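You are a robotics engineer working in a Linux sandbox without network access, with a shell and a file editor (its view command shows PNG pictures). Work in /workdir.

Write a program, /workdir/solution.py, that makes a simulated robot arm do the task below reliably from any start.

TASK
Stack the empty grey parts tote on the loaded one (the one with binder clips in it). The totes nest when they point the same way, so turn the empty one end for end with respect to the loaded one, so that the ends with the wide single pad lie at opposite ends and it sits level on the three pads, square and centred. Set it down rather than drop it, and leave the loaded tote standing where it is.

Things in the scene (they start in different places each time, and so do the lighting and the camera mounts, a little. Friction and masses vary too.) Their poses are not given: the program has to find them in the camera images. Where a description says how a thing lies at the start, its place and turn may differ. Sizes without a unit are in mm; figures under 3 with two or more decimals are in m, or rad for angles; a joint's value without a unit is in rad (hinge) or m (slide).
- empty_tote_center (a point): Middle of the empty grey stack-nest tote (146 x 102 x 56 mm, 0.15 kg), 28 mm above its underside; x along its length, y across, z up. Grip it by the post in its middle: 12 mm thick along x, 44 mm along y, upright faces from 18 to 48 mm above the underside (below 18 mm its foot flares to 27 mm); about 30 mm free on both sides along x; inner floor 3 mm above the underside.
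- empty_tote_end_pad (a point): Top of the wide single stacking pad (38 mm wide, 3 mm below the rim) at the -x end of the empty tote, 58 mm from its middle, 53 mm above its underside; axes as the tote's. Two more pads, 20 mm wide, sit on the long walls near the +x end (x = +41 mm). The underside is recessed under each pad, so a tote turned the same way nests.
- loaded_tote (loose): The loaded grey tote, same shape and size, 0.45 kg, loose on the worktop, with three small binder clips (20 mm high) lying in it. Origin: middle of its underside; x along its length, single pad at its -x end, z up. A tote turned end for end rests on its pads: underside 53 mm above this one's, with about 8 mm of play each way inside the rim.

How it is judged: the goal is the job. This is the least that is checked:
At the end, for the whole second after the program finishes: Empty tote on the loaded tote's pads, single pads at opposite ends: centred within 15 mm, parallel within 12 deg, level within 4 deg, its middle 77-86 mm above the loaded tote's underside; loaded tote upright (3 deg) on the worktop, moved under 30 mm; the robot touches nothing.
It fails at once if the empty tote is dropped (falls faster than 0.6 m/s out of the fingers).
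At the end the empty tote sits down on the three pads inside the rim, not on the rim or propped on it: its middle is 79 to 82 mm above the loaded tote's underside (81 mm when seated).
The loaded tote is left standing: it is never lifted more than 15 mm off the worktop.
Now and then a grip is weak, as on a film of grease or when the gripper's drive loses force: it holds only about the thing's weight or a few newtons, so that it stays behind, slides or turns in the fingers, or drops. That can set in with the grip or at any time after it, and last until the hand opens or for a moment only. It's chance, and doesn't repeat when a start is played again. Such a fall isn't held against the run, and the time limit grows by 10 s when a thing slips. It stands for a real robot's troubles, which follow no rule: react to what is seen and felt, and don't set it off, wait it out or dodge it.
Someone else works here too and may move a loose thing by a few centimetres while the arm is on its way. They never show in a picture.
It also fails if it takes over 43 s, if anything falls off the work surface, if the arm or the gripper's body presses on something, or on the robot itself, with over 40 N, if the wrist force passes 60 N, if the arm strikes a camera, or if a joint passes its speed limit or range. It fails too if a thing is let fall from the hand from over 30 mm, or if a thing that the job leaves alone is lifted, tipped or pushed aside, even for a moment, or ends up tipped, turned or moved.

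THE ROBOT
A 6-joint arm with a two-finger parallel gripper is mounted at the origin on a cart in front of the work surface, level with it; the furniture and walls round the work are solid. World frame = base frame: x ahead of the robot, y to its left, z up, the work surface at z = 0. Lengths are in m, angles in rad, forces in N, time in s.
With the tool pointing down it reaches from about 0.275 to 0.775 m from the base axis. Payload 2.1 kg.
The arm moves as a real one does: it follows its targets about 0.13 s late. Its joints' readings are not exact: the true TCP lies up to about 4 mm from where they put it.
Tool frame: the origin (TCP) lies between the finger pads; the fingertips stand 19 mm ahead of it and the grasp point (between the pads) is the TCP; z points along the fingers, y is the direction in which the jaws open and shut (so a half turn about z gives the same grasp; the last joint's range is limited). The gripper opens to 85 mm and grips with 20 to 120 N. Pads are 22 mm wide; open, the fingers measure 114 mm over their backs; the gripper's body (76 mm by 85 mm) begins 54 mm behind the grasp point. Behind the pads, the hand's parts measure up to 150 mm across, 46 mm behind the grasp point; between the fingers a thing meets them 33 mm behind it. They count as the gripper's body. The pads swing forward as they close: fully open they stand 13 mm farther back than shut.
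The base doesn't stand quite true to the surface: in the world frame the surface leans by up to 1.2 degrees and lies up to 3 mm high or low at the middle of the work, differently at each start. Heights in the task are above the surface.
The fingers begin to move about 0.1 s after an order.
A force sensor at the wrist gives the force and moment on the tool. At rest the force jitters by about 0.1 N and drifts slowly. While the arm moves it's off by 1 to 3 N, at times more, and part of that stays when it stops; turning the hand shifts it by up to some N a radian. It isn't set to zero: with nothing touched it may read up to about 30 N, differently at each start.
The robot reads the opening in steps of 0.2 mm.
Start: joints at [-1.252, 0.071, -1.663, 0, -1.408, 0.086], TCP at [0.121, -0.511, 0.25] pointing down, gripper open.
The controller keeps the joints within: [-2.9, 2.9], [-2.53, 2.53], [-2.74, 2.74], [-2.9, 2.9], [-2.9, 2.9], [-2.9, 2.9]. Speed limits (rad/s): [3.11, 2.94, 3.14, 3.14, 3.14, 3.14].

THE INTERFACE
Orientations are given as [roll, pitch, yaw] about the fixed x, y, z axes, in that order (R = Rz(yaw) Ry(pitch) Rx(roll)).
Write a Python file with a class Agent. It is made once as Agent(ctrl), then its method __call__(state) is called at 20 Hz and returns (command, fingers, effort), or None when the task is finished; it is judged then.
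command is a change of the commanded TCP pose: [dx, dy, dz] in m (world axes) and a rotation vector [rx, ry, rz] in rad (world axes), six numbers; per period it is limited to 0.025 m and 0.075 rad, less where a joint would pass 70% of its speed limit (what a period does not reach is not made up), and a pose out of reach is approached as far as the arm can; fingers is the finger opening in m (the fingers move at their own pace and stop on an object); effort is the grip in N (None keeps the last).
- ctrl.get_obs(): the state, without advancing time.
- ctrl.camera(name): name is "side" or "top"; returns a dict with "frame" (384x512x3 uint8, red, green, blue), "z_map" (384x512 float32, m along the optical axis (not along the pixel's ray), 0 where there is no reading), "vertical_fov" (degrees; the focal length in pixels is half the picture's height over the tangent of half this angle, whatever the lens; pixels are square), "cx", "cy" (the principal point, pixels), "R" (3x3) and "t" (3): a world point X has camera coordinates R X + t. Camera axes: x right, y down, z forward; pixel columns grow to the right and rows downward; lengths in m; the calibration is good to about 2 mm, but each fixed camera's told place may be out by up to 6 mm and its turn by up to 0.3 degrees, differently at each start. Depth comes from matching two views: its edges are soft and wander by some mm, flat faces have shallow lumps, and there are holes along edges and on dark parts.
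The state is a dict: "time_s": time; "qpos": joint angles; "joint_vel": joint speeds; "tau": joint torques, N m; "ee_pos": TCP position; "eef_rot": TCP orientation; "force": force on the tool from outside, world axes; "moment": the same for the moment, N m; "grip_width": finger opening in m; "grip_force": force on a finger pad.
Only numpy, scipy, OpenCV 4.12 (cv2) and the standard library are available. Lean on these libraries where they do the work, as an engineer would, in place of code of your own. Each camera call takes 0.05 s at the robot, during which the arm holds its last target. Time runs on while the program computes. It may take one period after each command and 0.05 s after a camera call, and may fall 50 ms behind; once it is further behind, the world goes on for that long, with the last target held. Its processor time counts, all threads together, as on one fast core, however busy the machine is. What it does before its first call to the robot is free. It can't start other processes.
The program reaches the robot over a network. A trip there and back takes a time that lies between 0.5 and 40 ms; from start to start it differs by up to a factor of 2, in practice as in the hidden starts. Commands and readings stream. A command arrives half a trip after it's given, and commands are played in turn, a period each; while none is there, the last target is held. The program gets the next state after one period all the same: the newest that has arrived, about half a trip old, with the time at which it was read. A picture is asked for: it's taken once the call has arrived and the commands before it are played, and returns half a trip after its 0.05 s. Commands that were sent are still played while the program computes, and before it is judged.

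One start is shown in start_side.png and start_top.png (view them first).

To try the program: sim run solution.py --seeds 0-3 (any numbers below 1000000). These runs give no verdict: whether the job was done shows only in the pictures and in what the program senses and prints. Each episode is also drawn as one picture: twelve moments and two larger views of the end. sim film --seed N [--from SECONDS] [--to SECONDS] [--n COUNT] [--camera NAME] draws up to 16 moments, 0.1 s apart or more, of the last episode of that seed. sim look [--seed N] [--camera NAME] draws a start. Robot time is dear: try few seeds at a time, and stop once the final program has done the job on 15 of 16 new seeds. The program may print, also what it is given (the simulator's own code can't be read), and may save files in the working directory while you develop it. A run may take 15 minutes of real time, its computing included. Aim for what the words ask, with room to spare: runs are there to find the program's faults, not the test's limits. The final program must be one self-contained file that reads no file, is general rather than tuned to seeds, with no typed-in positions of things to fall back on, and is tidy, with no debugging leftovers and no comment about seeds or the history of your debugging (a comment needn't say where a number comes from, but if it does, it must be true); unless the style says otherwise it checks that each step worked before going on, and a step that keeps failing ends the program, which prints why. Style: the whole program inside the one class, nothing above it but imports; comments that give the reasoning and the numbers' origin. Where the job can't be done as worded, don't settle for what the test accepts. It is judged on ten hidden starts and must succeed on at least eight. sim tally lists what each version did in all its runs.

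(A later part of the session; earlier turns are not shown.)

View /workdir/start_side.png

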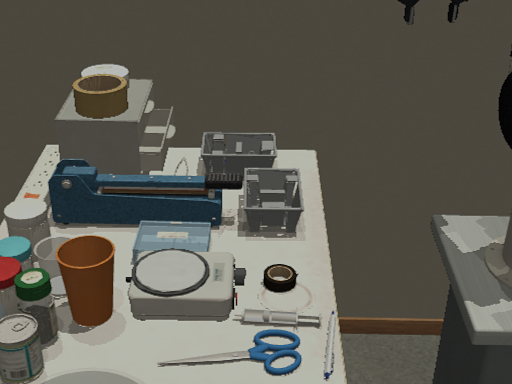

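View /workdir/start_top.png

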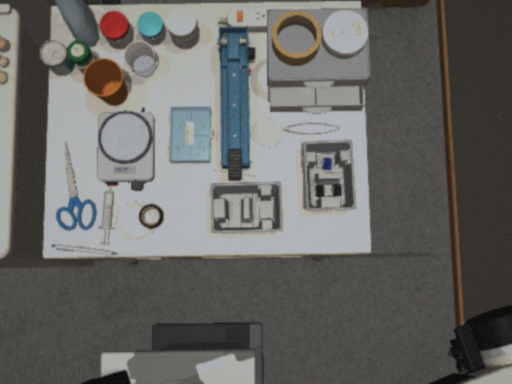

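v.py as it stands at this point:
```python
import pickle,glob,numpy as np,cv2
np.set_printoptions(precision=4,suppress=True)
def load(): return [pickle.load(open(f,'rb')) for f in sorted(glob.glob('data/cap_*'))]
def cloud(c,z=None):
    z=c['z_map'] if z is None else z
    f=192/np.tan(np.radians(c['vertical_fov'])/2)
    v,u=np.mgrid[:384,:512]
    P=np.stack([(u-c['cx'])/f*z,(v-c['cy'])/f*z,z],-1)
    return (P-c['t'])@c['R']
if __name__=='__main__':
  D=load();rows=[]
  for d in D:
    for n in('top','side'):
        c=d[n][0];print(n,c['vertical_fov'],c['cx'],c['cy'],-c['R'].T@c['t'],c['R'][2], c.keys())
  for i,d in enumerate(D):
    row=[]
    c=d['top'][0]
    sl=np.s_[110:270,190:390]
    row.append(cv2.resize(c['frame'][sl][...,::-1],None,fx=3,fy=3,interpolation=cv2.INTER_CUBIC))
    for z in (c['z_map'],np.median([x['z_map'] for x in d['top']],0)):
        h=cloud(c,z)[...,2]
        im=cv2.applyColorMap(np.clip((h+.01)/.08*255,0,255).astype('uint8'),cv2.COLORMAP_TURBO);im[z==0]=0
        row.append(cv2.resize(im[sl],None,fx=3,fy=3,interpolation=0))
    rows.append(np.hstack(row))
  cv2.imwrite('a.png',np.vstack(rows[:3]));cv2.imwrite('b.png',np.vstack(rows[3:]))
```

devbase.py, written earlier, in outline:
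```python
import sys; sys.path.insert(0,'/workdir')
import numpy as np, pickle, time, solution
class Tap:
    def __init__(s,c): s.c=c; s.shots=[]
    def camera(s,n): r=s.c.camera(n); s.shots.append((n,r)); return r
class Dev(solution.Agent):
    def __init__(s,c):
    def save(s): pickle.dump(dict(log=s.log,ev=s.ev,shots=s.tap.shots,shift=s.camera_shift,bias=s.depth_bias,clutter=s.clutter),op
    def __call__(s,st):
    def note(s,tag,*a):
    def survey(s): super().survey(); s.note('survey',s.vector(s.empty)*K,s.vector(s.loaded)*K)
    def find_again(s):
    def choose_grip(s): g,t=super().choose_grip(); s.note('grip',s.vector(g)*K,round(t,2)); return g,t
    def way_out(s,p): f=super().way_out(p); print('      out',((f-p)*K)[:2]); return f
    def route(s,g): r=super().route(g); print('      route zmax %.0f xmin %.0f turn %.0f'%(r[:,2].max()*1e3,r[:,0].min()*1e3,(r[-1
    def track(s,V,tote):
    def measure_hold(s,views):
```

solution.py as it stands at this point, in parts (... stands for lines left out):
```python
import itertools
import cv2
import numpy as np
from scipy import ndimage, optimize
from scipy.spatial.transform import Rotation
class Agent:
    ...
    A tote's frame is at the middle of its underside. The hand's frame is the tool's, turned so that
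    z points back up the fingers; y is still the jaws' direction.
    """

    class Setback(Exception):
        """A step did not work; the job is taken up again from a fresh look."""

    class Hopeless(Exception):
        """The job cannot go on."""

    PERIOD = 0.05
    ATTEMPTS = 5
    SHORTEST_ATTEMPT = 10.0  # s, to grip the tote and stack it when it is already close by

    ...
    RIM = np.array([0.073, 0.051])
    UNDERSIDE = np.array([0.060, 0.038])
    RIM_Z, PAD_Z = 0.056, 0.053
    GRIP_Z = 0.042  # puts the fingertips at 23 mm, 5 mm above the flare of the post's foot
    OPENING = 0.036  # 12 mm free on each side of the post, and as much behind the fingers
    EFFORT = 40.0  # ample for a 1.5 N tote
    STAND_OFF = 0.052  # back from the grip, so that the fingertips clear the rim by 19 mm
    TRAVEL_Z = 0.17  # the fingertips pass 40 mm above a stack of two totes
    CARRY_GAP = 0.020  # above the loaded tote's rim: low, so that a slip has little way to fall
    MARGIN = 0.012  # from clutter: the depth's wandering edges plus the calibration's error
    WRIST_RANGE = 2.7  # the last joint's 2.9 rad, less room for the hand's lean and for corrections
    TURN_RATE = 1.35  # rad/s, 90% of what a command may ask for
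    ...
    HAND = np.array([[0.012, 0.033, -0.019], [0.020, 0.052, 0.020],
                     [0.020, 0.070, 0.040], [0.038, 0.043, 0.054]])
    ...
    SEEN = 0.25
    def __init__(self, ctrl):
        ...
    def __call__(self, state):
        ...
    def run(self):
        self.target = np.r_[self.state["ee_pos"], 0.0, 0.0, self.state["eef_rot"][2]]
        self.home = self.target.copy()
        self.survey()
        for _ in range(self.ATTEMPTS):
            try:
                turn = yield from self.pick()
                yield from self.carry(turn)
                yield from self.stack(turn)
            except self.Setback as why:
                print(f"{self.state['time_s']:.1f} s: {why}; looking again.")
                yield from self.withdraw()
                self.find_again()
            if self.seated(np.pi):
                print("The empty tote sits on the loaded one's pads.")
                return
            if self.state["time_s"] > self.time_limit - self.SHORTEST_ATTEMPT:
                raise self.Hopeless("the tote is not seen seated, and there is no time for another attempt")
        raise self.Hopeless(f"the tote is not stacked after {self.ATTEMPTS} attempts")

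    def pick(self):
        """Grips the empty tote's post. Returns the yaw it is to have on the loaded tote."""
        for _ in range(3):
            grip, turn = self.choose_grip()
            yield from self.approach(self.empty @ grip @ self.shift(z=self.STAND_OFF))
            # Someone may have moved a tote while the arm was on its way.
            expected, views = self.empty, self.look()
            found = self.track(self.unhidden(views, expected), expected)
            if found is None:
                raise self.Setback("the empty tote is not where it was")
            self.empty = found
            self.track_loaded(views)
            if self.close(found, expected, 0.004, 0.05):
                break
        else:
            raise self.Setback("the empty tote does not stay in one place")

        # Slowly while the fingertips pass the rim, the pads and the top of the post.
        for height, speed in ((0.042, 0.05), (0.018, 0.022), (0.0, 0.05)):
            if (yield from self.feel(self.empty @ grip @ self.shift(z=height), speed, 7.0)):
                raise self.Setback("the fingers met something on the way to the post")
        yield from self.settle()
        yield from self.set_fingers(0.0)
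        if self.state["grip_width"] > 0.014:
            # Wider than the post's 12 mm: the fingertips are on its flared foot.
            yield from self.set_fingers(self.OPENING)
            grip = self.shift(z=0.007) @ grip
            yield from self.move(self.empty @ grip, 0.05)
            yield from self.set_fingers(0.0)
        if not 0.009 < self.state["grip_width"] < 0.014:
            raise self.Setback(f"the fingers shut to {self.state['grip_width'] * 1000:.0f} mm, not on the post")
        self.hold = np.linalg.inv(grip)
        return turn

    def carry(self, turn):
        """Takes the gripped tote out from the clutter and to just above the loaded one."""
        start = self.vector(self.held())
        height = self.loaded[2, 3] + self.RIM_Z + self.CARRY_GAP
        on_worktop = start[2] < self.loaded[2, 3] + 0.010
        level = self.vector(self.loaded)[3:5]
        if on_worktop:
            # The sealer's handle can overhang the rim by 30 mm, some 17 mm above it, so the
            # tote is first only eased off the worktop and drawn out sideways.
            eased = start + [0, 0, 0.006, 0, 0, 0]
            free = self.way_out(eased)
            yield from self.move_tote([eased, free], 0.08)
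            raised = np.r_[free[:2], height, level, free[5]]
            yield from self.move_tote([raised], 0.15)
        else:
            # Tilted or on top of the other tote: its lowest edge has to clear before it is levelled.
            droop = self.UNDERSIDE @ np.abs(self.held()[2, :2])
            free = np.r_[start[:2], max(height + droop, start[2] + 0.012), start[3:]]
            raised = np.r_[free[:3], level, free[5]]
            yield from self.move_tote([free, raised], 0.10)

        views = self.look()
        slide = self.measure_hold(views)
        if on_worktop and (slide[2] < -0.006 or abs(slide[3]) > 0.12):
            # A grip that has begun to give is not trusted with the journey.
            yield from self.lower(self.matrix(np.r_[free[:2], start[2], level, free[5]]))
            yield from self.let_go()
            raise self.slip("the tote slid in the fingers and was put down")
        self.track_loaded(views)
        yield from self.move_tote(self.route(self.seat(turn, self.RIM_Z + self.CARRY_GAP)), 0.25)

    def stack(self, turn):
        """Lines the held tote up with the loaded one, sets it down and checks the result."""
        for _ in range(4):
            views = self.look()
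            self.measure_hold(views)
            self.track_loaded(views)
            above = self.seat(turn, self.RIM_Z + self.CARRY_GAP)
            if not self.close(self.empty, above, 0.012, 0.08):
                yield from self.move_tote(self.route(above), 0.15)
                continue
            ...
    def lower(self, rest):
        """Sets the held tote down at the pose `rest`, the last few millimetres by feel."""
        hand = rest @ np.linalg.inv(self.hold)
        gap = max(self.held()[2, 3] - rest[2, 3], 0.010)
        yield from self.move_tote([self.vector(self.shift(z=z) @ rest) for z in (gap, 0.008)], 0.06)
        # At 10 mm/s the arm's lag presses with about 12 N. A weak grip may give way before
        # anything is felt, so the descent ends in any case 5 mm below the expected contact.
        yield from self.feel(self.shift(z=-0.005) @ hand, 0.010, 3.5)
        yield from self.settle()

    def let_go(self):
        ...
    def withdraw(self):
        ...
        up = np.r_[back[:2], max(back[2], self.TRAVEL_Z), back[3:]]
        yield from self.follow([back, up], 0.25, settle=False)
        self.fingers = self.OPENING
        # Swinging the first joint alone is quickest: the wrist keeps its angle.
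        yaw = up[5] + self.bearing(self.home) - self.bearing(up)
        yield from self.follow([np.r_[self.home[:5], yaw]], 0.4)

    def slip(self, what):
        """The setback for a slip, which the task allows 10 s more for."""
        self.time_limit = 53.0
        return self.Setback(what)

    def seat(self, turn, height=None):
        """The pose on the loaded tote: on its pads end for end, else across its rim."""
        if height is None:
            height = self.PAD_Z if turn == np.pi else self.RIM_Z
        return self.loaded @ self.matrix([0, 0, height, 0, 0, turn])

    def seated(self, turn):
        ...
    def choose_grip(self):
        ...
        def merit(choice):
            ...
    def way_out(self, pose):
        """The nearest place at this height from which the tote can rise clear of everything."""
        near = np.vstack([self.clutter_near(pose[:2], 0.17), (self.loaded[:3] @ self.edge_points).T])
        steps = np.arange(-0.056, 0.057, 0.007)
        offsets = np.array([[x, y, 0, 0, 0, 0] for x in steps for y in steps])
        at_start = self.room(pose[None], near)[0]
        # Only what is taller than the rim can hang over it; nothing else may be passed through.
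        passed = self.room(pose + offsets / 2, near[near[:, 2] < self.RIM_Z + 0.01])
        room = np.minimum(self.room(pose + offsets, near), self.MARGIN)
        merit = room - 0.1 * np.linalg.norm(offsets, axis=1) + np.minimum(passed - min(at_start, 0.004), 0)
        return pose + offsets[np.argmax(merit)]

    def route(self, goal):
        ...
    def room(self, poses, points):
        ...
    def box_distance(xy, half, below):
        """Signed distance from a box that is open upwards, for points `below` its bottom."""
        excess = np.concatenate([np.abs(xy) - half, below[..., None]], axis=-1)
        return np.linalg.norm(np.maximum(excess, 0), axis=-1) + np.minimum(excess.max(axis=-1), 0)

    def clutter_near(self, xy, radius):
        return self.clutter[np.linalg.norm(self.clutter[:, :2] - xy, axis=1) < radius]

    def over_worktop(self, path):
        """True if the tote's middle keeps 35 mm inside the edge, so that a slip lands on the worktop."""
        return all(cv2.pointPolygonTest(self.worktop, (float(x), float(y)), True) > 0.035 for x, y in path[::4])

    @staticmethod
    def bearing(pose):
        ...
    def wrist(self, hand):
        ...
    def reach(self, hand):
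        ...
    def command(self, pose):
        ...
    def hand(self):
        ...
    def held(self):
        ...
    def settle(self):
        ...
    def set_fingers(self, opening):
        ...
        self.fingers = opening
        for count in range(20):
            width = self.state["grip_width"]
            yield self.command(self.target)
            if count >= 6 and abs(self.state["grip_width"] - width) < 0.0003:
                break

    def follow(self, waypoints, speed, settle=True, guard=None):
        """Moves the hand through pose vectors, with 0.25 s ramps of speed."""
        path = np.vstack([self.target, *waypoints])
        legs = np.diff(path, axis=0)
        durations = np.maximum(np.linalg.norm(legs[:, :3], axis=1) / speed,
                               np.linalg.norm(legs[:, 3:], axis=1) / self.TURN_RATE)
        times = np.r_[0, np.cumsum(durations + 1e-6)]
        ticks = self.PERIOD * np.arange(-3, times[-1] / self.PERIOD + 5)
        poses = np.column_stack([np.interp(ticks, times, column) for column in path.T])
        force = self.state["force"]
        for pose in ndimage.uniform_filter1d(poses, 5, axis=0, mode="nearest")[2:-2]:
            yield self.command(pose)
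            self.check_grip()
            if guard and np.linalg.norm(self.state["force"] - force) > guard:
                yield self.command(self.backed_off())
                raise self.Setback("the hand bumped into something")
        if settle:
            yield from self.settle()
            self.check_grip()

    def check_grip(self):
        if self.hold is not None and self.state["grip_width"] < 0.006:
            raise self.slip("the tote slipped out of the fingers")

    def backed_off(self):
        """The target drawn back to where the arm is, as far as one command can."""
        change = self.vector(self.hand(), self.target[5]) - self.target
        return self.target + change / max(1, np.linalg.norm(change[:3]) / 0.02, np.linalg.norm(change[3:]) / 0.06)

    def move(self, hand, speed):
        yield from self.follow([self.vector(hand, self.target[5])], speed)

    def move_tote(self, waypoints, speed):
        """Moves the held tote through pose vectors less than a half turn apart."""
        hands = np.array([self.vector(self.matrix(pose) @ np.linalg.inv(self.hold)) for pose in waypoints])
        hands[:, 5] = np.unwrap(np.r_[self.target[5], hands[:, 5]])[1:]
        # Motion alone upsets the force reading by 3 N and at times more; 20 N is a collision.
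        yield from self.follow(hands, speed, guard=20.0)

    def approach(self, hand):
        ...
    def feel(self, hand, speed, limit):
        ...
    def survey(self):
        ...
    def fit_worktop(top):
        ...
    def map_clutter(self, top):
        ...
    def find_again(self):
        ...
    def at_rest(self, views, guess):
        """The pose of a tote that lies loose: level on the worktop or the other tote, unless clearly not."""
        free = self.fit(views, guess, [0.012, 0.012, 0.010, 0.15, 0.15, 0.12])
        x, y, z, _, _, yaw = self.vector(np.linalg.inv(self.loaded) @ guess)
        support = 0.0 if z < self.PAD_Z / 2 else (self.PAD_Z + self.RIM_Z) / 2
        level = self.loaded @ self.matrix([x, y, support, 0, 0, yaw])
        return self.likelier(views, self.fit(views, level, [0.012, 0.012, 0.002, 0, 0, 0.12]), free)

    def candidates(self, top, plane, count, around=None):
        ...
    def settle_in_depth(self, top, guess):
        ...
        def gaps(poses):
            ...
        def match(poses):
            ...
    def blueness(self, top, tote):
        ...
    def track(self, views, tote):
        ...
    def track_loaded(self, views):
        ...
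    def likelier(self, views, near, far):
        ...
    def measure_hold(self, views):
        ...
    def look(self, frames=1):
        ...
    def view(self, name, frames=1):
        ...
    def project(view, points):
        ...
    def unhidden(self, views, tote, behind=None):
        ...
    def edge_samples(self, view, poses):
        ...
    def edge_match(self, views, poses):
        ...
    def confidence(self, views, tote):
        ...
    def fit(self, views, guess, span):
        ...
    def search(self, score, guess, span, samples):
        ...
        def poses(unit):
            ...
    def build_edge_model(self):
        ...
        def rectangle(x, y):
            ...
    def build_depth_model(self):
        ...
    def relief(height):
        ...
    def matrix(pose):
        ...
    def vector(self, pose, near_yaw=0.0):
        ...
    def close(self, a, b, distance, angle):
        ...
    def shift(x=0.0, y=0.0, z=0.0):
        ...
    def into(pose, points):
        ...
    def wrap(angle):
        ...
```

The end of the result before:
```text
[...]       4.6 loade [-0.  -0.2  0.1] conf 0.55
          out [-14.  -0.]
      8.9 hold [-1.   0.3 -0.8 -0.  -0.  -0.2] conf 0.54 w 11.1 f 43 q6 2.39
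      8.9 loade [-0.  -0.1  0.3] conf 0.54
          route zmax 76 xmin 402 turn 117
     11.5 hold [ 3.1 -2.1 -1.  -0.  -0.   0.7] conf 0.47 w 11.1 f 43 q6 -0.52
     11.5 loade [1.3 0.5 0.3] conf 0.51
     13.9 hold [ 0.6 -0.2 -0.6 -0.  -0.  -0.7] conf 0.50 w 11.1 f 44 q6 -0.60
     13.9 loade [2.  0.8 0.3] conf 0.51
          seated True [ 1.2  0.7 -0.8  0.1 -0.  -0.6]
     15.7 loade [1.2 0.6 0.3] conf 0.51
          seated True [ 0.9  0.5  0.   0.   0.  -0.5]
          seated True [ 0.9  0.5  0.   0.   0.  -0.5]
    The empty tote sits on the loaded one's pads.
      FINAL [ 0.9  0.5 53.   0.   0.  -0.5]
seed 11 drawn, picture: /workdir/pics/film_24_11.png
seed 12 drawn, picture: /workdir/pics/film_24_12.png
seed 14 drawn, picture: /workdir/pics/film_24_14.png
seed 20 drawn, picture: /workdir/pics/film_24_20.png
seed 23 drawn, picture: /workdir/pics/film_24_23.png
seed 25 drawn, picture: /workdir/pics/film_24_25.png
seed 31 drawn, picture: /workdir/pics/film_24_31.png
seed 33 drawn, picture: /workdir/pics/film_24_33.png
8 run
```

```bash
cd /workdir; cat > lg.py <<'E'
from v import *
import sys
r=pickle.load(open(glob.glob('data/run_*'+sys.argv[1]+'*')[0],'rb')); a,b=map(float,sys.argv[2:4]); f0=None
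for st,tg,fi in r['log']:
    if a<=st['time_s']<=b:
        f0=st['force'] if f0 is None else f0
        print('%.2f'%st['time_s'],(st['ee_pos']*1e3).round(1),'F',(st['force']-f0).round(1),'w %.1f f %.1f'%(st['grip_width']*1e3,st['grip_force']))
E
python3 lg.py 978248 6.4 9; echo; python3 lg.py 978248 16.9 18.7; echo; python3 lg.py 230919 5.3 7.1; echo;  python3 lg.py 230919 15.4 17.3; sim film --seed 23 --from 6.5 --to 9.5 --n 16
```

```text
6.44 [ 471.3 -109.2   59.2] F [0. 0. 0.] w 35.9 f 0.0
6.49 [ 471.9 -109.2   57.1] F [ 0.  -0.4 -0.6] w 35.9 f 0.0
6.54 [ 472.4 -109.2   54.8] F [-0.2 -0.9 -0.5] w 35.9 f 0.0
6.59 [ 473.  -109.2   52.5] F [ 0.4 -1.4 -0.5] w 35.9 f 0.0
6.64 [ 473.6 -109.2   50.3] F [-0.3 -0.4 -0.1] w 35.9 f 0.0
6.69 [ 474.2 -109.2   48.1] F [ 0.9 -0.9 -0.4] w 35.9 f 0.0
6.74 [ 474.9 -109.2   46. ] F [ 1.7 -0.6 -0.7] w 35.9 f 0.0
6.79 [ 475.1 -109.2   44.3] F [ 0.7 -0.8 -0.7] w 35.9 f 0.0
6.84 [ 475.1 -109.2   43.4] F [ 0.4 -0.4 -1.2] w 35.9 f 0.0
6.89 [ 475.3 -109.2   43.3] F [ 0.2 -0.6 -1. ] w 35.9 f 0.0
6.94 [ 475.5 -109.2   43.4] F [ 0.5 -0.7 -1. ] w 35.9 f 0.0
6.99 [ 475.6 -109.3   43.4] F [ 0.5 -0.4 -0.9] w 35.9 f 0.0
7.04 [ 475.7 -109.3   43.4] F [ 0.5 -0.5 -1. ] w 35.5 f 0.0
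7.09 [ 475.7 -109.3   43.5] F [ 0.4 -0.7 -1. ] w 28.9 f 0.0
7.14 [ 475.7 -109.3   43.5] F [ 0.6 -0.6 -0.9] w 21.5 f 0.0
7.19 [ 475.8 -109.2   43.6] F [ 0.4 -0.1 -0.9] w 14.0 f 0.0
7.24 [ 475.9 -109.2   43.7] F [ 0.3 -0.6 -0.7] w 11.1 f 43.3
7.29 [ 475.9 -109.2   43.7] F [ 0.4 -0.6 -1.7] w 11.1 f 43.2
7.34 [ 475.9 -109.2   43.7] F [ 0.4 -0.7 -1.7] w 11.1 f 43.2
7.39 [ 475.9 -109.2   43.7] F [ 0.5 -0.7 -1.9] w 11.1 f 43.2
7.44 [ 476.  -109.2   43.9] F [ 0.6 -0.5 -3. ] w 11.1 f 43.1
7.49 [ 475.8 -109.2   44.5] F [ 0.9 -0.2 -3.3] w 11.8 f 18.2
7.54 [ 475.7 -109.1   45.7] F [ 1.3 -0.2 -2.5] w 11.8 f 9.4
7.59 [ 474.8 -109.2   47.1] F [ 1.8 -0.7 -2. ] w 11.8 f 8.4
7.64 [ 472.8 -109.5   48.2] F [ 2.6 -0.5 -1.8] w 11.8 f 8.0
7.69 [ 470.1 -109.9   49.2] F [ 1.8 -0.7 -1.8] w 11.8 f 7.7
7.74 [ 466.7 -110.4   49.8] F [ 1.  -0.7 -2.1] w 11.8 f 7.6
7.79 [ 462.8 -111.    50.1] F [ 1.3 -0.3 -1.7] w 11.8 f 7.5
7.84 [ 458.8 -111.7   50.2] F [ 0.8 -1.  -2.5] w 11.8 f 7.5
7.89 [ 454.8 -112.3   50.2] F [-0.4 -1.5 -2. ] w 11.8 f 7.5
7.94 [ 450.9 -112.9   50.1] F [ 0.8 -0.5 -1. ] w 11.8 f 7.5
7.99 [ 446.9 -113.5   50.1] F [ 1.5 -0.1 -0.9] w 11.8 f 7.6
8.04 [ 443.  -114.1   50.1] F [ 1.8 -0.4 -2. ] w 11.8 f 7.6
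8.09 [ 439.1 -114.7   50.1] F [ 1.6 -0.6 -1.5] w 11.8 f 7.6
8.14 [ 435.5 -115.2   50.1] F [ 1.5 -0.3 -1. ] w 11.8 f 7.6
8.19 [ 432.4 -115.6   50.1] F [ 0.1 -0.3 -1.4] w 11.8 f 7.5
8.24 [ 430.  -116.    50.1] F [ 0.6  0.1 -1.5] w 11.8 f 7.5
8.29 [ 428.5 -116.2   50.1] F [ 0.2 -0.4 -1.4] w 11.8 f 7.5
8.34 [ 427.7 -116.3   50.1] F [ 0.8 -0.2 -0.9] w 11.8 f 7.5
8.39 [ 427.4 -116.4   50.1] F [ 1.  -0.5 -0.5] w 11.8 f 7.6
8.44 [ 427.3 -116.4   50. ] F [ 1.1 -0.8 -0.3] w 11.8 f 7.8
8.49 [ 427.2 -116.3   50. ] F [ 1.3 -0.8 -0.4] w 11.8 f 7.9
8.54 [ 426.7 -116.2   50. ] F [ 0.9 -0.4 -2. ] w 11.8 f 7.9
8.59 [ 426.  -115.9   50.8] F [ 1.  -0.9 -2.1] w 11.8 f 7.9
8.64 [ 425.2 -115.6   52.9] F [ 0.9 -0.3 -2.5] w 11.8 f 7.9
8.69 [ 424.9 -115.6   56.9] F [-0.  -0.3 -2.9] w 11.8 f 7.9
8.74 [ 425.2 -115.7   62.9] F [ 0.3 -1.5 -2.8] w 11.8 f 7.9
8.79 [ 425.7 -115.8   70.2] F [ 0.1 -1.4 -2.3] w 9.3 f 0.0
8.84 [ 426.3 -115.9   78. ] F [-0.5  0.1 -2.3] w 1.4 f 0.0
8.89 [ 426.6 -116.    85.8] F [ 1.3 -0.7 -1.4] w 0.0 f 0.0
8.94 [ 426.9 -116.1   93.3] F [ 1.4 -1.2 -0.9] w 0.0 f 0.0
8.99 [ 427.7 -116.3   99.2] F [ 2.1 -0.8 -0.1] w 0.0 f 0.0

16.91 [ 435.8 -119.6   53.4] F [0. 0. 0.] w 35.9 f 0.0
16.96 [ 435.7 -119.6   51.1] F [-0.2 -0.2 -0.1] w 35.9 f 0.0
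17.01 [ 435.7 -119.6   48.8] F [ 0.4 -0.  -0.3] w 35.9 f 0.0
17.06 [ 435.7 -119.6   46.5] F [ 0.3 -0.7 -0.5] w 35.9 f 0.0
17.11 [ 435.7 -119.6   44.3] F [-0.  -0.7  0.1] w 35.9 f 0.0
17.16 [ 435.4 -119.6   42.7] F [-0.1 -0.1 -0.3] w 35.9 f 0.0
17.21 [ 435.3 -119.6   41.8] F [ 0.1 -0.4 -0.4] w 35.9 f 0.0
17.26 [ 435.5 -119.6   41.6] F [ 0.4 -0.1 -0.7] w 35.9 f 0.0
17.31 [ 435.6 -119.6   41.6] F [ 0.4  0.  -0.5] w 35.9 f 0.0
17.36 [ 435.6 -119.6   41.6] F [ 0.4 -0.1 -0.4] w 35.5 f 0.0
17.41 [ 435.7 -119.7   41.6] F [ 0.4 -0.3 -0.4] w 28.9 f 0.0
17.46 [ 435.7 -119.7   41.6] F [ 0.3 -0.2 -0.4] w 21.5 f 0.0
17.51 [ 435.7 -119.6   41.6] F [ 0.3  1.3 -0.1] w 14.0 f 0.3
17.56 [ 435.8 -119.8   41.7] F [0.5 0.1 3.4] w 11.3 f 43.6
17.61 [ 435.8 -119.8   41.7] F [0.5 0.1 1.9] w 11.3 f 43.4
17.66 [ 435.8 -119.8   41.7] F [0.5 0.1 1.8] w 11.3 f 43.4
17.71 [ 435.8 -119.8   41.7] F [ 0.4 -0.1  0.9] w 11.3 f 43.3
17.76 [ 435.9 -119.8   41.9] F [ 0.7 -0.2 -2.3] w 11.3 f 42.8
17.81 [ 435.7 -119.8   42.3] F [ 0.3  0.  -1.7] w 11.8 f 14.1
17.86 [ 435.4 -119.7   43.1] F [ 0.1  0.  -1.8] w 11.8 f 11.4
17.91 [ 435.2 -119.7   44.2] F [ 0.5 -0.7 -1.8] w 11.8 f 10.9
17.96 [ 435.2 -119.7   45.4] F [ 0.6 -0.2 -1.8] w 11.8 f 10.5
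18.01 [ 435.4 -119.7   46.6] F [ 0.9  0.1 -1.4] w 11.8 f 10.0
18.06 [ 435.7 -119.8   47.4] F [ 0.2 -0.  -1.2] w 11.8 f 9.8
18.11 [ 435.8 -119.8   47.7] F [ 0.1 -0.1 -1.2] w 11.8 f 9.7
18.16 [ 435.8 -119.8   47.8] F [ 0.4  0.  -1.2] w 11.8 f 9.6
18.21 [ 435.7 -119.8   47.8] F [ 0.6 -0.3 -1.2] w 11.8 f 9.6
18.26 [ 435.5 -119.7   48.2] F [ 0.5 -0.5 -2. ] w 11.8 f 9.5
18.31 [ 435.2 -119.7   49.4] F [ 0.1 -0.2 -2.2] w 11.8 f 9.2
18.36 [ 435.  -119.7   52.1] F [-0.6 -0.1 -2.1] w 11.8 f 9.4
18.41 [ 434.9 -119.6   56.3] F [ 0.5  0.9 -2.6] w 11.8 f 10.7
18.46 [ 435.1 -119.6   62.2] F [-0.7  0.8 -2. ] w 11.5 f 10.7
18.51 [ 435.5 -119.7   69.3] F [ 0.1  0.2 -0.1] w 9.7 f 0.0
18.56 [ 436.  -119.8   77.1] F [ 1.4 -0.7 -1.2] w 1.8 f 0.0
18.61 [ 436.3 -119.9   84.9] F [ 0.7 -1.2 -1.2] w 0.0 f 0.0
18.66 [ 436.6 -119.9   92.4] F [ 0.3 -0.4  0.3] w 0.0 f 0.0

5.33 [431.2 -41.8  51.6] F [0. 0. 0.] w 35.9 f 0.0
5.38 [431.2 -41.8  49.3] F [0.9 0.  0.3] w 35.9 f 0.0
5.42 [431.1 -41.8  47. ] F [ 0.7 -0.   0.5] w 35.9 f 0.0
5.47 [431.  -41.8  44.9] F [ 0.6 -0.9  0. ] w 35.9 f 0.0
5.53 [430.8 -41.9  43.2] F [ 0.1 -0.4  0.7] w 35.9 f 0.0
5.58 [430.7 -41.9  42.4] F [-0.5 -0.3  0.2] w 35.9 f 0.0
5.62 [430.8 -41.9  42.2] F [-0.3 -0.2  0.8] w 35.9 f 0.0
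5.67 [430.9 -41.9  42.2] F [-0.1 -0.1  1. ] w 35.9 f 0.0
5.72 [431.  -42.   42.2] F [ 0.  -0.4  0.9] w 35.9 f 0.0
5.78 [431.  -42.   42.2] F [-0.1 -0.3  0.9] w 35.5 f 0.0
5.83 [431.  -42.   42.2] F [-0.3 -0.3  0.9] w 28.9 f 0.0
5.88 [431.  -42.   42.2] F [-0.1 -0.2  0.9] w 21.5 f 0.0
5.92 [431.  -42.   42.2] F [-0.3 -0.1  0.7] w 14.0 f 0.0
5.97 [431.2 -42.1  42.2] F [0.1 0.1 4.4] w 11.1 f 43.6
6.03 [431.2 -42.1  42.3] F [-0.2  0.   2.9] w 11.1 f 43.5
6.08 [431.2 -42.1  42.3] F [-0.3  0.3  2.8] w 11.1 f 43.5
6.12 [431.2 -42.1  42.3] F [-0.5  0.1  2.1] w 11.1 f 43.4
6.17 [431.2 -42.1  42.4] F [ 0.  -0.1 -0.6] w 11.1 f 42.9
6.22 [431.  -42.1  42.9] F [-0.3  0.3 -0.1] w 11.8 f 13.6
6.28 [430.7 -42.1  43.7] F [ 0.  -0.2  0. ] w 11.8 f 8.7
6.33 [430.5 -42.1  44.8] F [-0.4  0.4 -0.4] w 11.8 f 7.7
6.38 [430.6 -42.1  46. ] F [-0.1 -0.1 -0.6] w 11.8 f 7.4
6.42 [430.8 -42.1  47.2] F [-0.1 -0.   0.2] w 11.8 f 7.1
6.47 [431.1 -42.1  48. ] F [-0.5 -0.4  0.4] w 11.8 f 6.9
6.53 [431.2 -42.1  48.3] F [-0.3 -0.5 -0.1] w 11.8 f 6.8
6.58 [431.1 -42.1  48.3] F [-0.3 -0.2 -0.1] w 11.8 f 6.8
6.62 [431.1 -42.1  48.4] F [-0.  -0.9 -0.2] w 11.8 f 6.8
6.67 [430.9 -42.1  48.7] F [ 0.2 -0.9 -0.2] w 11.8 f 6.7
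6.72 [430.5 -42.1  50. ] F [-0.3 -0.5  0.1] w 11.8 f 6.5
6.78 [430.3 -42.2  52.6] F [-1.1 -0.  -0.8] w 11.8 f 5.9
6.83 [430.3 -42.2  56.9] F [-1.1 -0.7 -1. ] w 11.8 f 6.9
6.88 [430.5 -42.2  62.8] F [-0.1  0.  -0.7] w 11.8 f 7.4
6.92 [430.8 -42.2  69.9] F [-1.1 -0.6  1. ] w 7.5 f 0.0
6.97 [431.3 -42.2  77.6] F [-0.   0.   1.2] w 0.7 f 0.0
7.03 [431.6 -42.2  85.3] F [-0.2 -1.1  0.3] w 0.0 f 0.0
7.08 [431.9 -42.2  92.8] F [-0.5 -1.   0.5] w 0.0 f 0.0

15.43 [432.7 -44.   51.3] F [0. 0. 0.] w 35.9 f 0.0
15.47 [432.6 -44.   49. ] F [ 0.7  0.5 -0. ] w 35.9 f 0.0
15.53 [432.6 -44.1  46.8] F [ 0.4  0.3 -0.1] w 35.9 f 0.0
15.57 [432.5 -44.1  44.6] F [ 0.2 -0.1 -0.7] w 35.9 f 0.0
15.62 [432.2 -44.1  42.9] F [ 0.3  0.6 -0.9] w 35.9 f 0.0
15.68 [432.1 -44.1  42.1] F [ 0.3  0.9 -0.5] w 35.9 f 0.0
15.72 [432.2 -44.1  41.9] F [ 0.1  0.7 -0.4] w 35.9 f 0.0
15.78 [432.4 -44.1  41.9] F [-0.1  0.9 -0.1] w 35.9 f 0.0
15.82 [432.4 -44.1  41.9] F [ 0.   0.8 -0.2] w 35.9 f 0.0
15.88 [432.4 -44.1  41.9] F [-0.3  0.9 -0.3] w 35.5 f 0.0
15.93 [432.5 -44.1  41.9] F [-0.1  1.1 -0.3] w 28.9 f 0.0
15.97 [432.5 -44.1  41.9] F [-0.1  0.9 -0.4] w 21.5 f 0.0
16.02 [432.5 -44.1  41.9] F [-0.   1.1  0.1] w 14.0 f 0.8
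16.07 [432.6 -44.2  42. ] F [0.  1.1 3.2] w 11.1 f 43.7
16.12 [432.6 -44.2  42. ] F [-0.1  1.1  1.9] w 11.1 f 43.6
16.18 [432.6 -44.2  42. ] F [-0.1  1.1  1.7] w 11.1 f 43.5
16.23 [432.6 -44.2  42. ] F [-0.1  1.2  0.9] w 11.1 f 43.5
16.27 [432.7 -44.2  42.2] F [ 0.1  1.  -1.8] w 11.1 f 43.0
16.32 [432.4 -44.2  42.6] F [-0.4  0.9 -1.7] w 11.1 f 43.0
16.38 [432.1 -44.2  43.4] F [-0.5  1.4 -1.9] w 11.1 f 43.0
16.43 [431.9 -44.2  44.4] F [-0.3  1.  -2. ] w 11.1 f 43.0
16.48 [431.9 -44.2  45.7] F [ 0.1  1.  -1.7] w 11.1 f 43.0
16.52 [432.2 -44.2  46.9] F [-0.2  0.9 -1.5] w 11.1 f 43.0
16.57 [432.5 -44.2  47.7] F [ 0.2  1.1 -1.9] w 11.1 f 43.0
16.62 [432.6 -44.2  48. ] F [-0.1  1.  -1.6] w 11.1 f 43.0
16.68 [432.6 -44.2  48.1] F [-0.1  0.8 -1.7] w 11.1 f 43.0
16.73 [432.5 -44.2  48.1] F [-0.3  0.8 -1.7] w 11.1 f 43.0
16.77 [432.2 -44.2  48.4] F [-0.3  1.1 -2.2] w 11.1 f 43.0
16.82 [431.9 -44.2  49.7] F [-0.8  1.1 -2. ] w 11.1 f 43.0
16.88 [431.7 -44.3  52.3] F [ 0.2  1.6 -2.4] w 11.1 f 43.0
16.93 [431.7 -44.3  56.6] F [ 0.6  0.9 -2.2] w 11.1 f 43.0
16.98 [431.9 -44.3  62.5] F [-0.   1.1 -2.4] w 11.1 f 43.0
17.02 [432.3 -44.2  69.6] F [ 0.7  0.7 -1.7] w 11.1 f 43.0
17.07 [432.7 -44.2  77.3] F [ 0.6  2.4 -2.2] w 11.1 f 43.0
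17.12 [433.  -44.2  85. ] F [-0.9  2.7 -2.4] w 11.1 f 43.0
17.18 [433.1 -44.2  92.6] F [ 0.5  1.7 -2. ] w 11.1 f 43.0
17.23 [433.3 -44.2  99.9] F [ 0.2  2.  -1.7] w 11.1 f 43.0
17.27 [433.4 -44.2 106.5] F [ 0.7  1.2 -3.5] w 11.1 f 43.0
picture: /workdir/pics/part_0_23.png
```

```bash
cd /workdir; python3 - <<'E'
s=open('solution.py').read()
def rep(a,b,n=1):
    global s
    assert s.count(a)>=1,a
    s=s.replace(a,b)
rep('''    class Hopeless(Exception):''','''    class WeakGrip(Exception):
        """The grip is giving way while there is clear worktop below the tote."""

    class Hopeless(Exception):''')
rep('''                turn = yield from self.pick()
                yield from self.carry(turn)
                yield from self.stack(turn)
            except self.Setback''','''                yield from self.attempt()
            except self.Setback''')
rep('''    def pick(self):''','''    def attempt(self):
        turn = yield from self.pick()
        try:
            yield from self.carry(turn)
        except self.WeakGrip:
            print(f"{self.state['time_s']:.1f} s: the grip is giving way; putting the tote down to grip it anew.")
            yield from self.put_down()
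        else:
            yield from self.stack(turn)

    def pick(self):''')
rep("yield from self.move_tote([eased, free], 0.08)","yield from self.move_tote([eased, free], 0.08, wary=True)")
rep("yield from self.move_tote([raised], 0.15)","yield from self.move_tote([raised], 0.15, wary=True)")
rep('''        if on_worktop and (slide[2] < -0.006 or abs(slide[3]) > 0.12):
            # A grip that has begun to give is not trusted with the journey.
            yield from self.lower(self.matrix(np.r_[free[:2], start[2], level, free[5]]))
            yield from self.let_go()
            raise self.slip("the tote slid in the fingers and was put down")
        self.track_loaded(views)
        yield from self.move_tote(self.route(self.seat(turn, self.RIM_Z + self.CARRY_GAP)), 0.25)
''','''        self.track_loaded(views)
        if (slide[2] < -0.006 or abs(slide[3]) > 0.12) and self.clear_below():
            raise self.WeakGrip
        yield from self.move_tote(self.route(self.seat(turn, self.RIM_Z + self.CARRY_GAP)), 0.25, wary=True)

    def put_down(self):
        """Lowers the tote, however it now hangs in the fingers, straight onto the worktop."""
        yield from self.settle()
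        self.measure_hold(self.look())
        rest = self.on_worktop(self.held())
        yield from self.lower(rest)
        yield from self.let_go()
        self.empty = rest
''')
rep('''        on_worktop = start[2] < self.loaded[2, 3] + 0.010
''','')
rep("        if on_worktop:\n","        if self.close(self.held(), self.on_worktop(self.held()), 0.008, 0.1):\n")
a=s.index('    def slip(self, what)'); b=s.index('    def seat(self')
s=s[:a]+'''    def on_worktop(self, tote):
        """The pose straight below, on the plane that the loaded tote stands on."""
        x, y, _, _, _, yaw = self.vector(np.linalg.inv(self.loaded) @ tote)
        return self.loaded @ self.matrix([x, y, 0, 0, 0, yaw])

'''+s[b:]
rep('''    def check_grip(self):
        if self.hold is not None and self.state["grip_width"] < 0.006:
            raise self.slip("the tote slipped out of the fingers")
''','''    def check_grip(self, wary=False):
        """A grip that gives way shows as a fall in the pads' force, a lost tote as shut fingers."""
        if self.hold is None:
            return
        if self.state["grip_width"] < 0.006:
            self.time_limit = 53.0  # the task allows 10 s more after a slip
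            raise self.Setback("the tote slipped out of the fingers")
        if wary and self.state["grip_force"] < self.EFFORT / 2 and self.clear_below():
            raise self.WeakGrip
''')
rep("def follow(self, waypoints, speed, settle=True, guard=None):","def follow(self, waypoints, speed, settle=True, wary=False):")
rep('''            self.check_grip()
            if guard and np.linalg.norm(self.state["force"] - force) > guard:
''','''            self.check_grip(wary)
            # Motion alone upsets the force reading by 3 N and at times more; 20 N is a collision.
            if np.linalg.norm(self.state["force"] - force) > 20.0:
''')
rep('''            yield from self.settle()
            self.check_grip()
''','''            yield from self.settle()
            self.check_grip(wary)
''')
rep("def move_tote(self, waypoints, speed):","def move_tote(self, waypoints, speed, wary=False):")
rep('''        # Motion alone upsets the force reading by 3 N and at times more; 20 N is a collision.
        yield from self.follow(hands, speed, guard=20.0)''','''        yield from self.follow(hands, speed, wary=wary)''')
rep('''        near = np.vstack([self.clutter_near(pose[:2], 0.17), (self.loaded[:3] @ self.edge_points).T])''','''        near = self.obstacles_near(pose[:2], 0.17)''')
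rep('''    def over_worktop(self''','''    def obstacles_near(self, xy, radius):
        return np.vstack([self.clutter_near(xy, radius), (self.loaded[:3] @ self.edge_points).T])

    def clear_below(self):
        """True if the held tote could go straight down onto the worktop."""
        rest = self.vector(self.on_worktop(self.held()))
        barely_lifted = self.held()[2, 3] - rest[2] < 0.010
        return barely_lifted or self.room(rest[None], self.obstacles_near(rest[:2], 0.11))[0] > 0.005

    def over_worktop(self''')
rep('''        x, y, z, _, _, yaw = self.vector(np.linalg.inv(self.loaded) @ guess)
        support = 0.0 if z < self.PAD_Z / 2 else (self.PAD_Z + self.RIM_Z) / 2
        level = self.loaded @ self.matrix([x, y, support, 0, 0, yaw])
''','''        level = self.on_worktop(guess)
        if guess[2, 3] - level[2, 3] > self.PAD_Z / 2:
            level = level @ self.shift(z=(self.PAD_Z + self.RIM_Z) / 2)
''')
rep('''        gap = max(self.held()[2, 3] - rest[2, 3], 0.010)
        yield from self.move_tote([self.vector(self.shift(z=z) @ rest) for z in (gap, 0.008)], 0.06)
''','''        gap = self.held()[2, 3] - rest[2, 3]
        if gap > 0.008:
            yield from self.move_tote([self.vector(self.shift(z=z) @ rest) for z in (gap, 0.008)], 0.06)
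''')
open('solution.py','w').write(s)
E
cat > stage.py <<'E'
import sys; sys.path.insert(0,'/workdir')
from devbase import *
class Agent(Dev):
    staged=False
    def stack(s,turn):
        if s.staged: return (yield from super().stack(turn))
        s.staged=True; s.time_limit=100
        s.measure_hold(s.look())
        k=int(abs(s.loaded[0,3])*1e4)%4
        k={10:0,15:1,24:2,36:3}[min(((10,.45),(15,.48),(24,.49),(36,.44)),key=lambda t:0)[0]] if False else int(open('/workdir/k.txt').read())
        dx,dy,yaw=[(-.02,.05,.3),(0,.025,.15),(-.035,.02,.6),(-.01,.085,0)][k]
        T=s.shift(dx,dy)@s.seat(turn,.058)@s.matrix([0,0,0,0,0,yaw*np.sign(s.state['qpos'][5])])
        yield from s.move_tote([s.vector(s.shift(z=.02)@T)],.15)
        yield from s.lower(T)
        yield from s.set_fingers(0.036); s.hold=None
        raise s.Setback('staged')
E
for p in "0 10" "1 15" "2 24" "3 19"; do set -- $p; echo $1 > k.txt; sim run stage.py --seeds $2 | grep -v -E "loade |route"; done
```

```text
seed 10: ran (18.07 s, 1.56 s of it while the program computed)
  peaks (forces smoothed over 0.04 s; joint_speed as a share of its limit): {'wrist_N': 11.22, 'joint_speed': 0.52}
  printed:
    /workdir/data/run_2367701015.pkl
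      0.0 survey [452.4 -67.5   1.4   0.7   0.8  80.6] [ 460.3 -282.1   -0.5    0.7    0.8    2.9]
      0.0 grip [  0.   0.  42.  -0.   0. -90.] 3.14
      3.1 empty [-0.1  0.   0. ] conf 0.47
          out [-14.  -0.]
      7.5 hold [ 0.9  0.5  0.5 -0.  -0.   0.2] conf 0.50 w 11.1 f 43 q6 0.10
      9.8 hold [-2.6  1.9 -0.6 -0.  -0.   0. ] conf 0.39 w 11.1 f 43 q6 -2.08
    13.5 s: staged; looking again.
     15.8 again [ 463.6 -284.8   74.6    0.7    0.9 -177.2] [ 460.3 -282.1   -0.5    0.7    0.8    2.9]
    Giving up: the empty tote is not seen lying open side up.
      FINAL [-2.2  1.9 75.2 -0.  -0.  -0.1]
seed 10 drawn, picture: /workdir/pics/film_25_10.png
1 run
seed 15: ran (29.29 s, 3.62 s of it while the program computed)
  peaks (forces smoothed over 0.04 s; joint_speed as a share of its limit): {'wrist_N': 10.8, 'joint_speed': 0.53}
  printed:
    /workdir/data/run_2397195325.pkl
      0.0 survey [444.4 -55.2   2.5   1.   -0.1  62.1] [ 498.4 -301.5   -1.5    1.    -0.1  -13.6]
      0.0 grip [  0.   0.  42.  -0.   0. -90.] 3.14
      3.0 empty [ 0.3 -0.3 -0.2] conf 0.54
          out [ 0. -0.]
      7.2 hold [-0.4 -0.2 -0.9 -0.  -0.  -0.1] conf 0.53 w 11.1 f 42 q6 0.45
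      9.5 hold [ 2.3 -1.2  0.9 -0.  -0.   0.1] conf 0.47 w 11.1 f 42 q6 -1.82
    12.9 s: staged; looking again.
     15.2 again [ 500.5 -277.5   53.4   12.1    1.9  157.9] [ 498.4 -301.5   -1.5    1.    -0.1  -13.6]
          seated False [  3.7 -24.8   1.4 -10.4  -4.6  -8.5]
     15.2 grip [  0.    0.   42.9   8.6  -0.  -90. ] 3.14
     18.7 empty [0.1 0.3 0.2] conf 0.43
     22.4 hold [2.1 1.3 0.8 0.  0.  0.1] conf 0.47 w 11.1 f 43 q6 -1.49
     23.5 hold [-0.5  0.2  1.   0.   0.  -0.3] conf 0.50 w 11.1 f 43 q6 -1.67
     25.9 hold [-0.2 -0.  -0.5 -0.  -0.   0.1] conf 0.51 w 11.1 f 45 q6 -1.67
          seated True [-0.4  0.3 -1.1  0.1  0.   0.2]
          seated True [-0.4 -1.5 -0.2  0.   0.   0.5]
          seated True [-0.4 -1.5 -0.2  0.   0.   0.5]
    The empty tote sits on the loaded one's pads.
      FINAL [-0.4 -1.5 52.8  0.   0.   0.5]
seed 15 drawn, picture: /workdir/pics/film_26_15.png
1 run
seed 24: ran (30.67 s, 3.69 s of it while the program computed)
  peaks (forces smoothed over 0.04 s; joint_speed as a share of its limit): {'wrist_N': 13.27, 'joint_speed': 0.41}; upsets: ['empty_tote was moved 35 mm at 2.0 s']
  printed:
    /workdir/data/run_2451714167.pkl
      0.0 survey [ 435.8 -105.    -0.2    1.    -0.7 -111.3] [ 494.8 -305.3   -2.1    1.    -0.7  -19.8]
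      0.0 grip [ 0.  0. 42. -0.  0. 90.] 3.14
      3.0 empty [ 24.5 -24.1  -0.3] conf 0.54
      3.0 grip [ 0.  0. 42. -0.  0. 90.] 3.14
      4.3 empty [ 0.2 -0.2 -0.1] conf 0.56
          out [ 0. -0.]
      8.5 hold [-5.8 -1.4 -0.2  0.   0.   0.3] conf 0.50 w 11.3 f 43 q6 0.17
     10.6 hold [ 8.7 -1.   1.   0.  -0.  -0.4] conf 0.45 w 11.3 f 43 q6 1.42
    14.4 s: staged; looking again.
     16.6 again [ 462.1 -283.9   53.1    1.    -0.7 -165.7] [ 494.8 -305.3   -2.1    1.    -0.7  -19.8]
          seated False [ 37.7 -10.2   2.3  -0.    0.   34.1]
     16.6 grip [ 0.  0. 42. -0.  0. 90.] 3.14
     19.9 empty [0.2 0.2 0.1] conf 0.46
     23.3 hold [-0.4 -1.5 -0.4  0.  -0.  -0.6] conf 0.41 w 11.1 f 43 q6 0.83
     24.8 hold [3.1 1.9 0.2 0.  0.  0.6] conf 0.44 w 11.1 f 43 q6 1.40
     27.2 hold [-0.3  0.2 -0.5 -0.   0.   0.4] conf 0.47 w 11.1 f 44 q6 1.42
          seated True [-0.5  0.4 -1.1  0.   0.   0.4]
          seated True [-0.8  0.7 -0.5  0.   0.  -0.1]
          seated True [-0.8  0.7 -0.5  0.   0.  -0.1]
    The empty tote sits on the loaded one's pads.
      FINAL [-0.8  0.7 52.5  0.   0.  -0.1]
seed 24 drawn, picture: /workdir/pics/film_27_24.png
1 run
seed 19: ran (29.97 s, 3.41 s of it while the program computed)
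  peaks (forces smoothed over 0.04 s; joint_speed as a share of its limit): {'wrist_N': 12.25, 'joint_speed': 0.29}
  printed:
    /workdir/data/run_2508706036.pkl
      0.0 survey [444.5 -47.    0.9   0.5  -0.6 155.3] [ 478.4 -300.3   -2.     0.5   -0.6  -86.5]
      0.0 grip [  0.   0.  42.  -0.   0. -90.] 3.14
      3.4 empty [ 0.   0.1 -0. ] conf 0.51
          out [-7.  7.]
      7.6 hold [-3.6 -0.1 -1.   0.   0.   0.5] conf 0.49 w 11.1 f 43 q6 -1.14
      9.7 hold [ 7.1  0.1  1.   0.  -0.  -1.1] conf 0.41 w 11.1 f 43 q6 -0.54
    13.4 s: staged; looking again.
     15.7 again [ 467.1 -215.6   50.7  -12.8   -1.3   89.8] [ 478.4 -300.3   -2.     0.5   -0.6  -86.5]
          seated False [85.6  5.5 -0.9  0.2 13.3 -3.7]
     15.7 grip [  0.   0.  42.  -0.   0. -90.] 3.14
     19.1 empty [ 0.6 -0.2 -0. ] conf 0.53
     22.9 hold [ 6.1 -0.1 -1.   0.   0.  -0. ] conf 0.43 w 11.3 f 40 q6 -0.35
     24.2 hold [-3.9 -1.   0.9  0.   0.  -0.9] conf 0.42 w 11.3 f 40 q6 -0.56
     26.5 hold [ 1.7  1.  -0.9 -0.  -0.   0.9] conf 0.40 w 11.3 f 41 q6 -0.58
          seated True [ 1.5  0.8 -0.7 -0.   0.   0.9]
          seated True [ 1.3  0.6 -0.5  0.   0.   0.6]
          seated True [ 1.3  0.6 -0.5  0.   0.   0.6]
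    The empty tote sits on the loaded one's pads.
      FINAL [ 1.3  0.6 52.5  0.   0.   0.6]
seed 19 drawn, picture: /workdir/pics/film_28_19.png
1 run
```

View /workdir/pics/film_25_10.png

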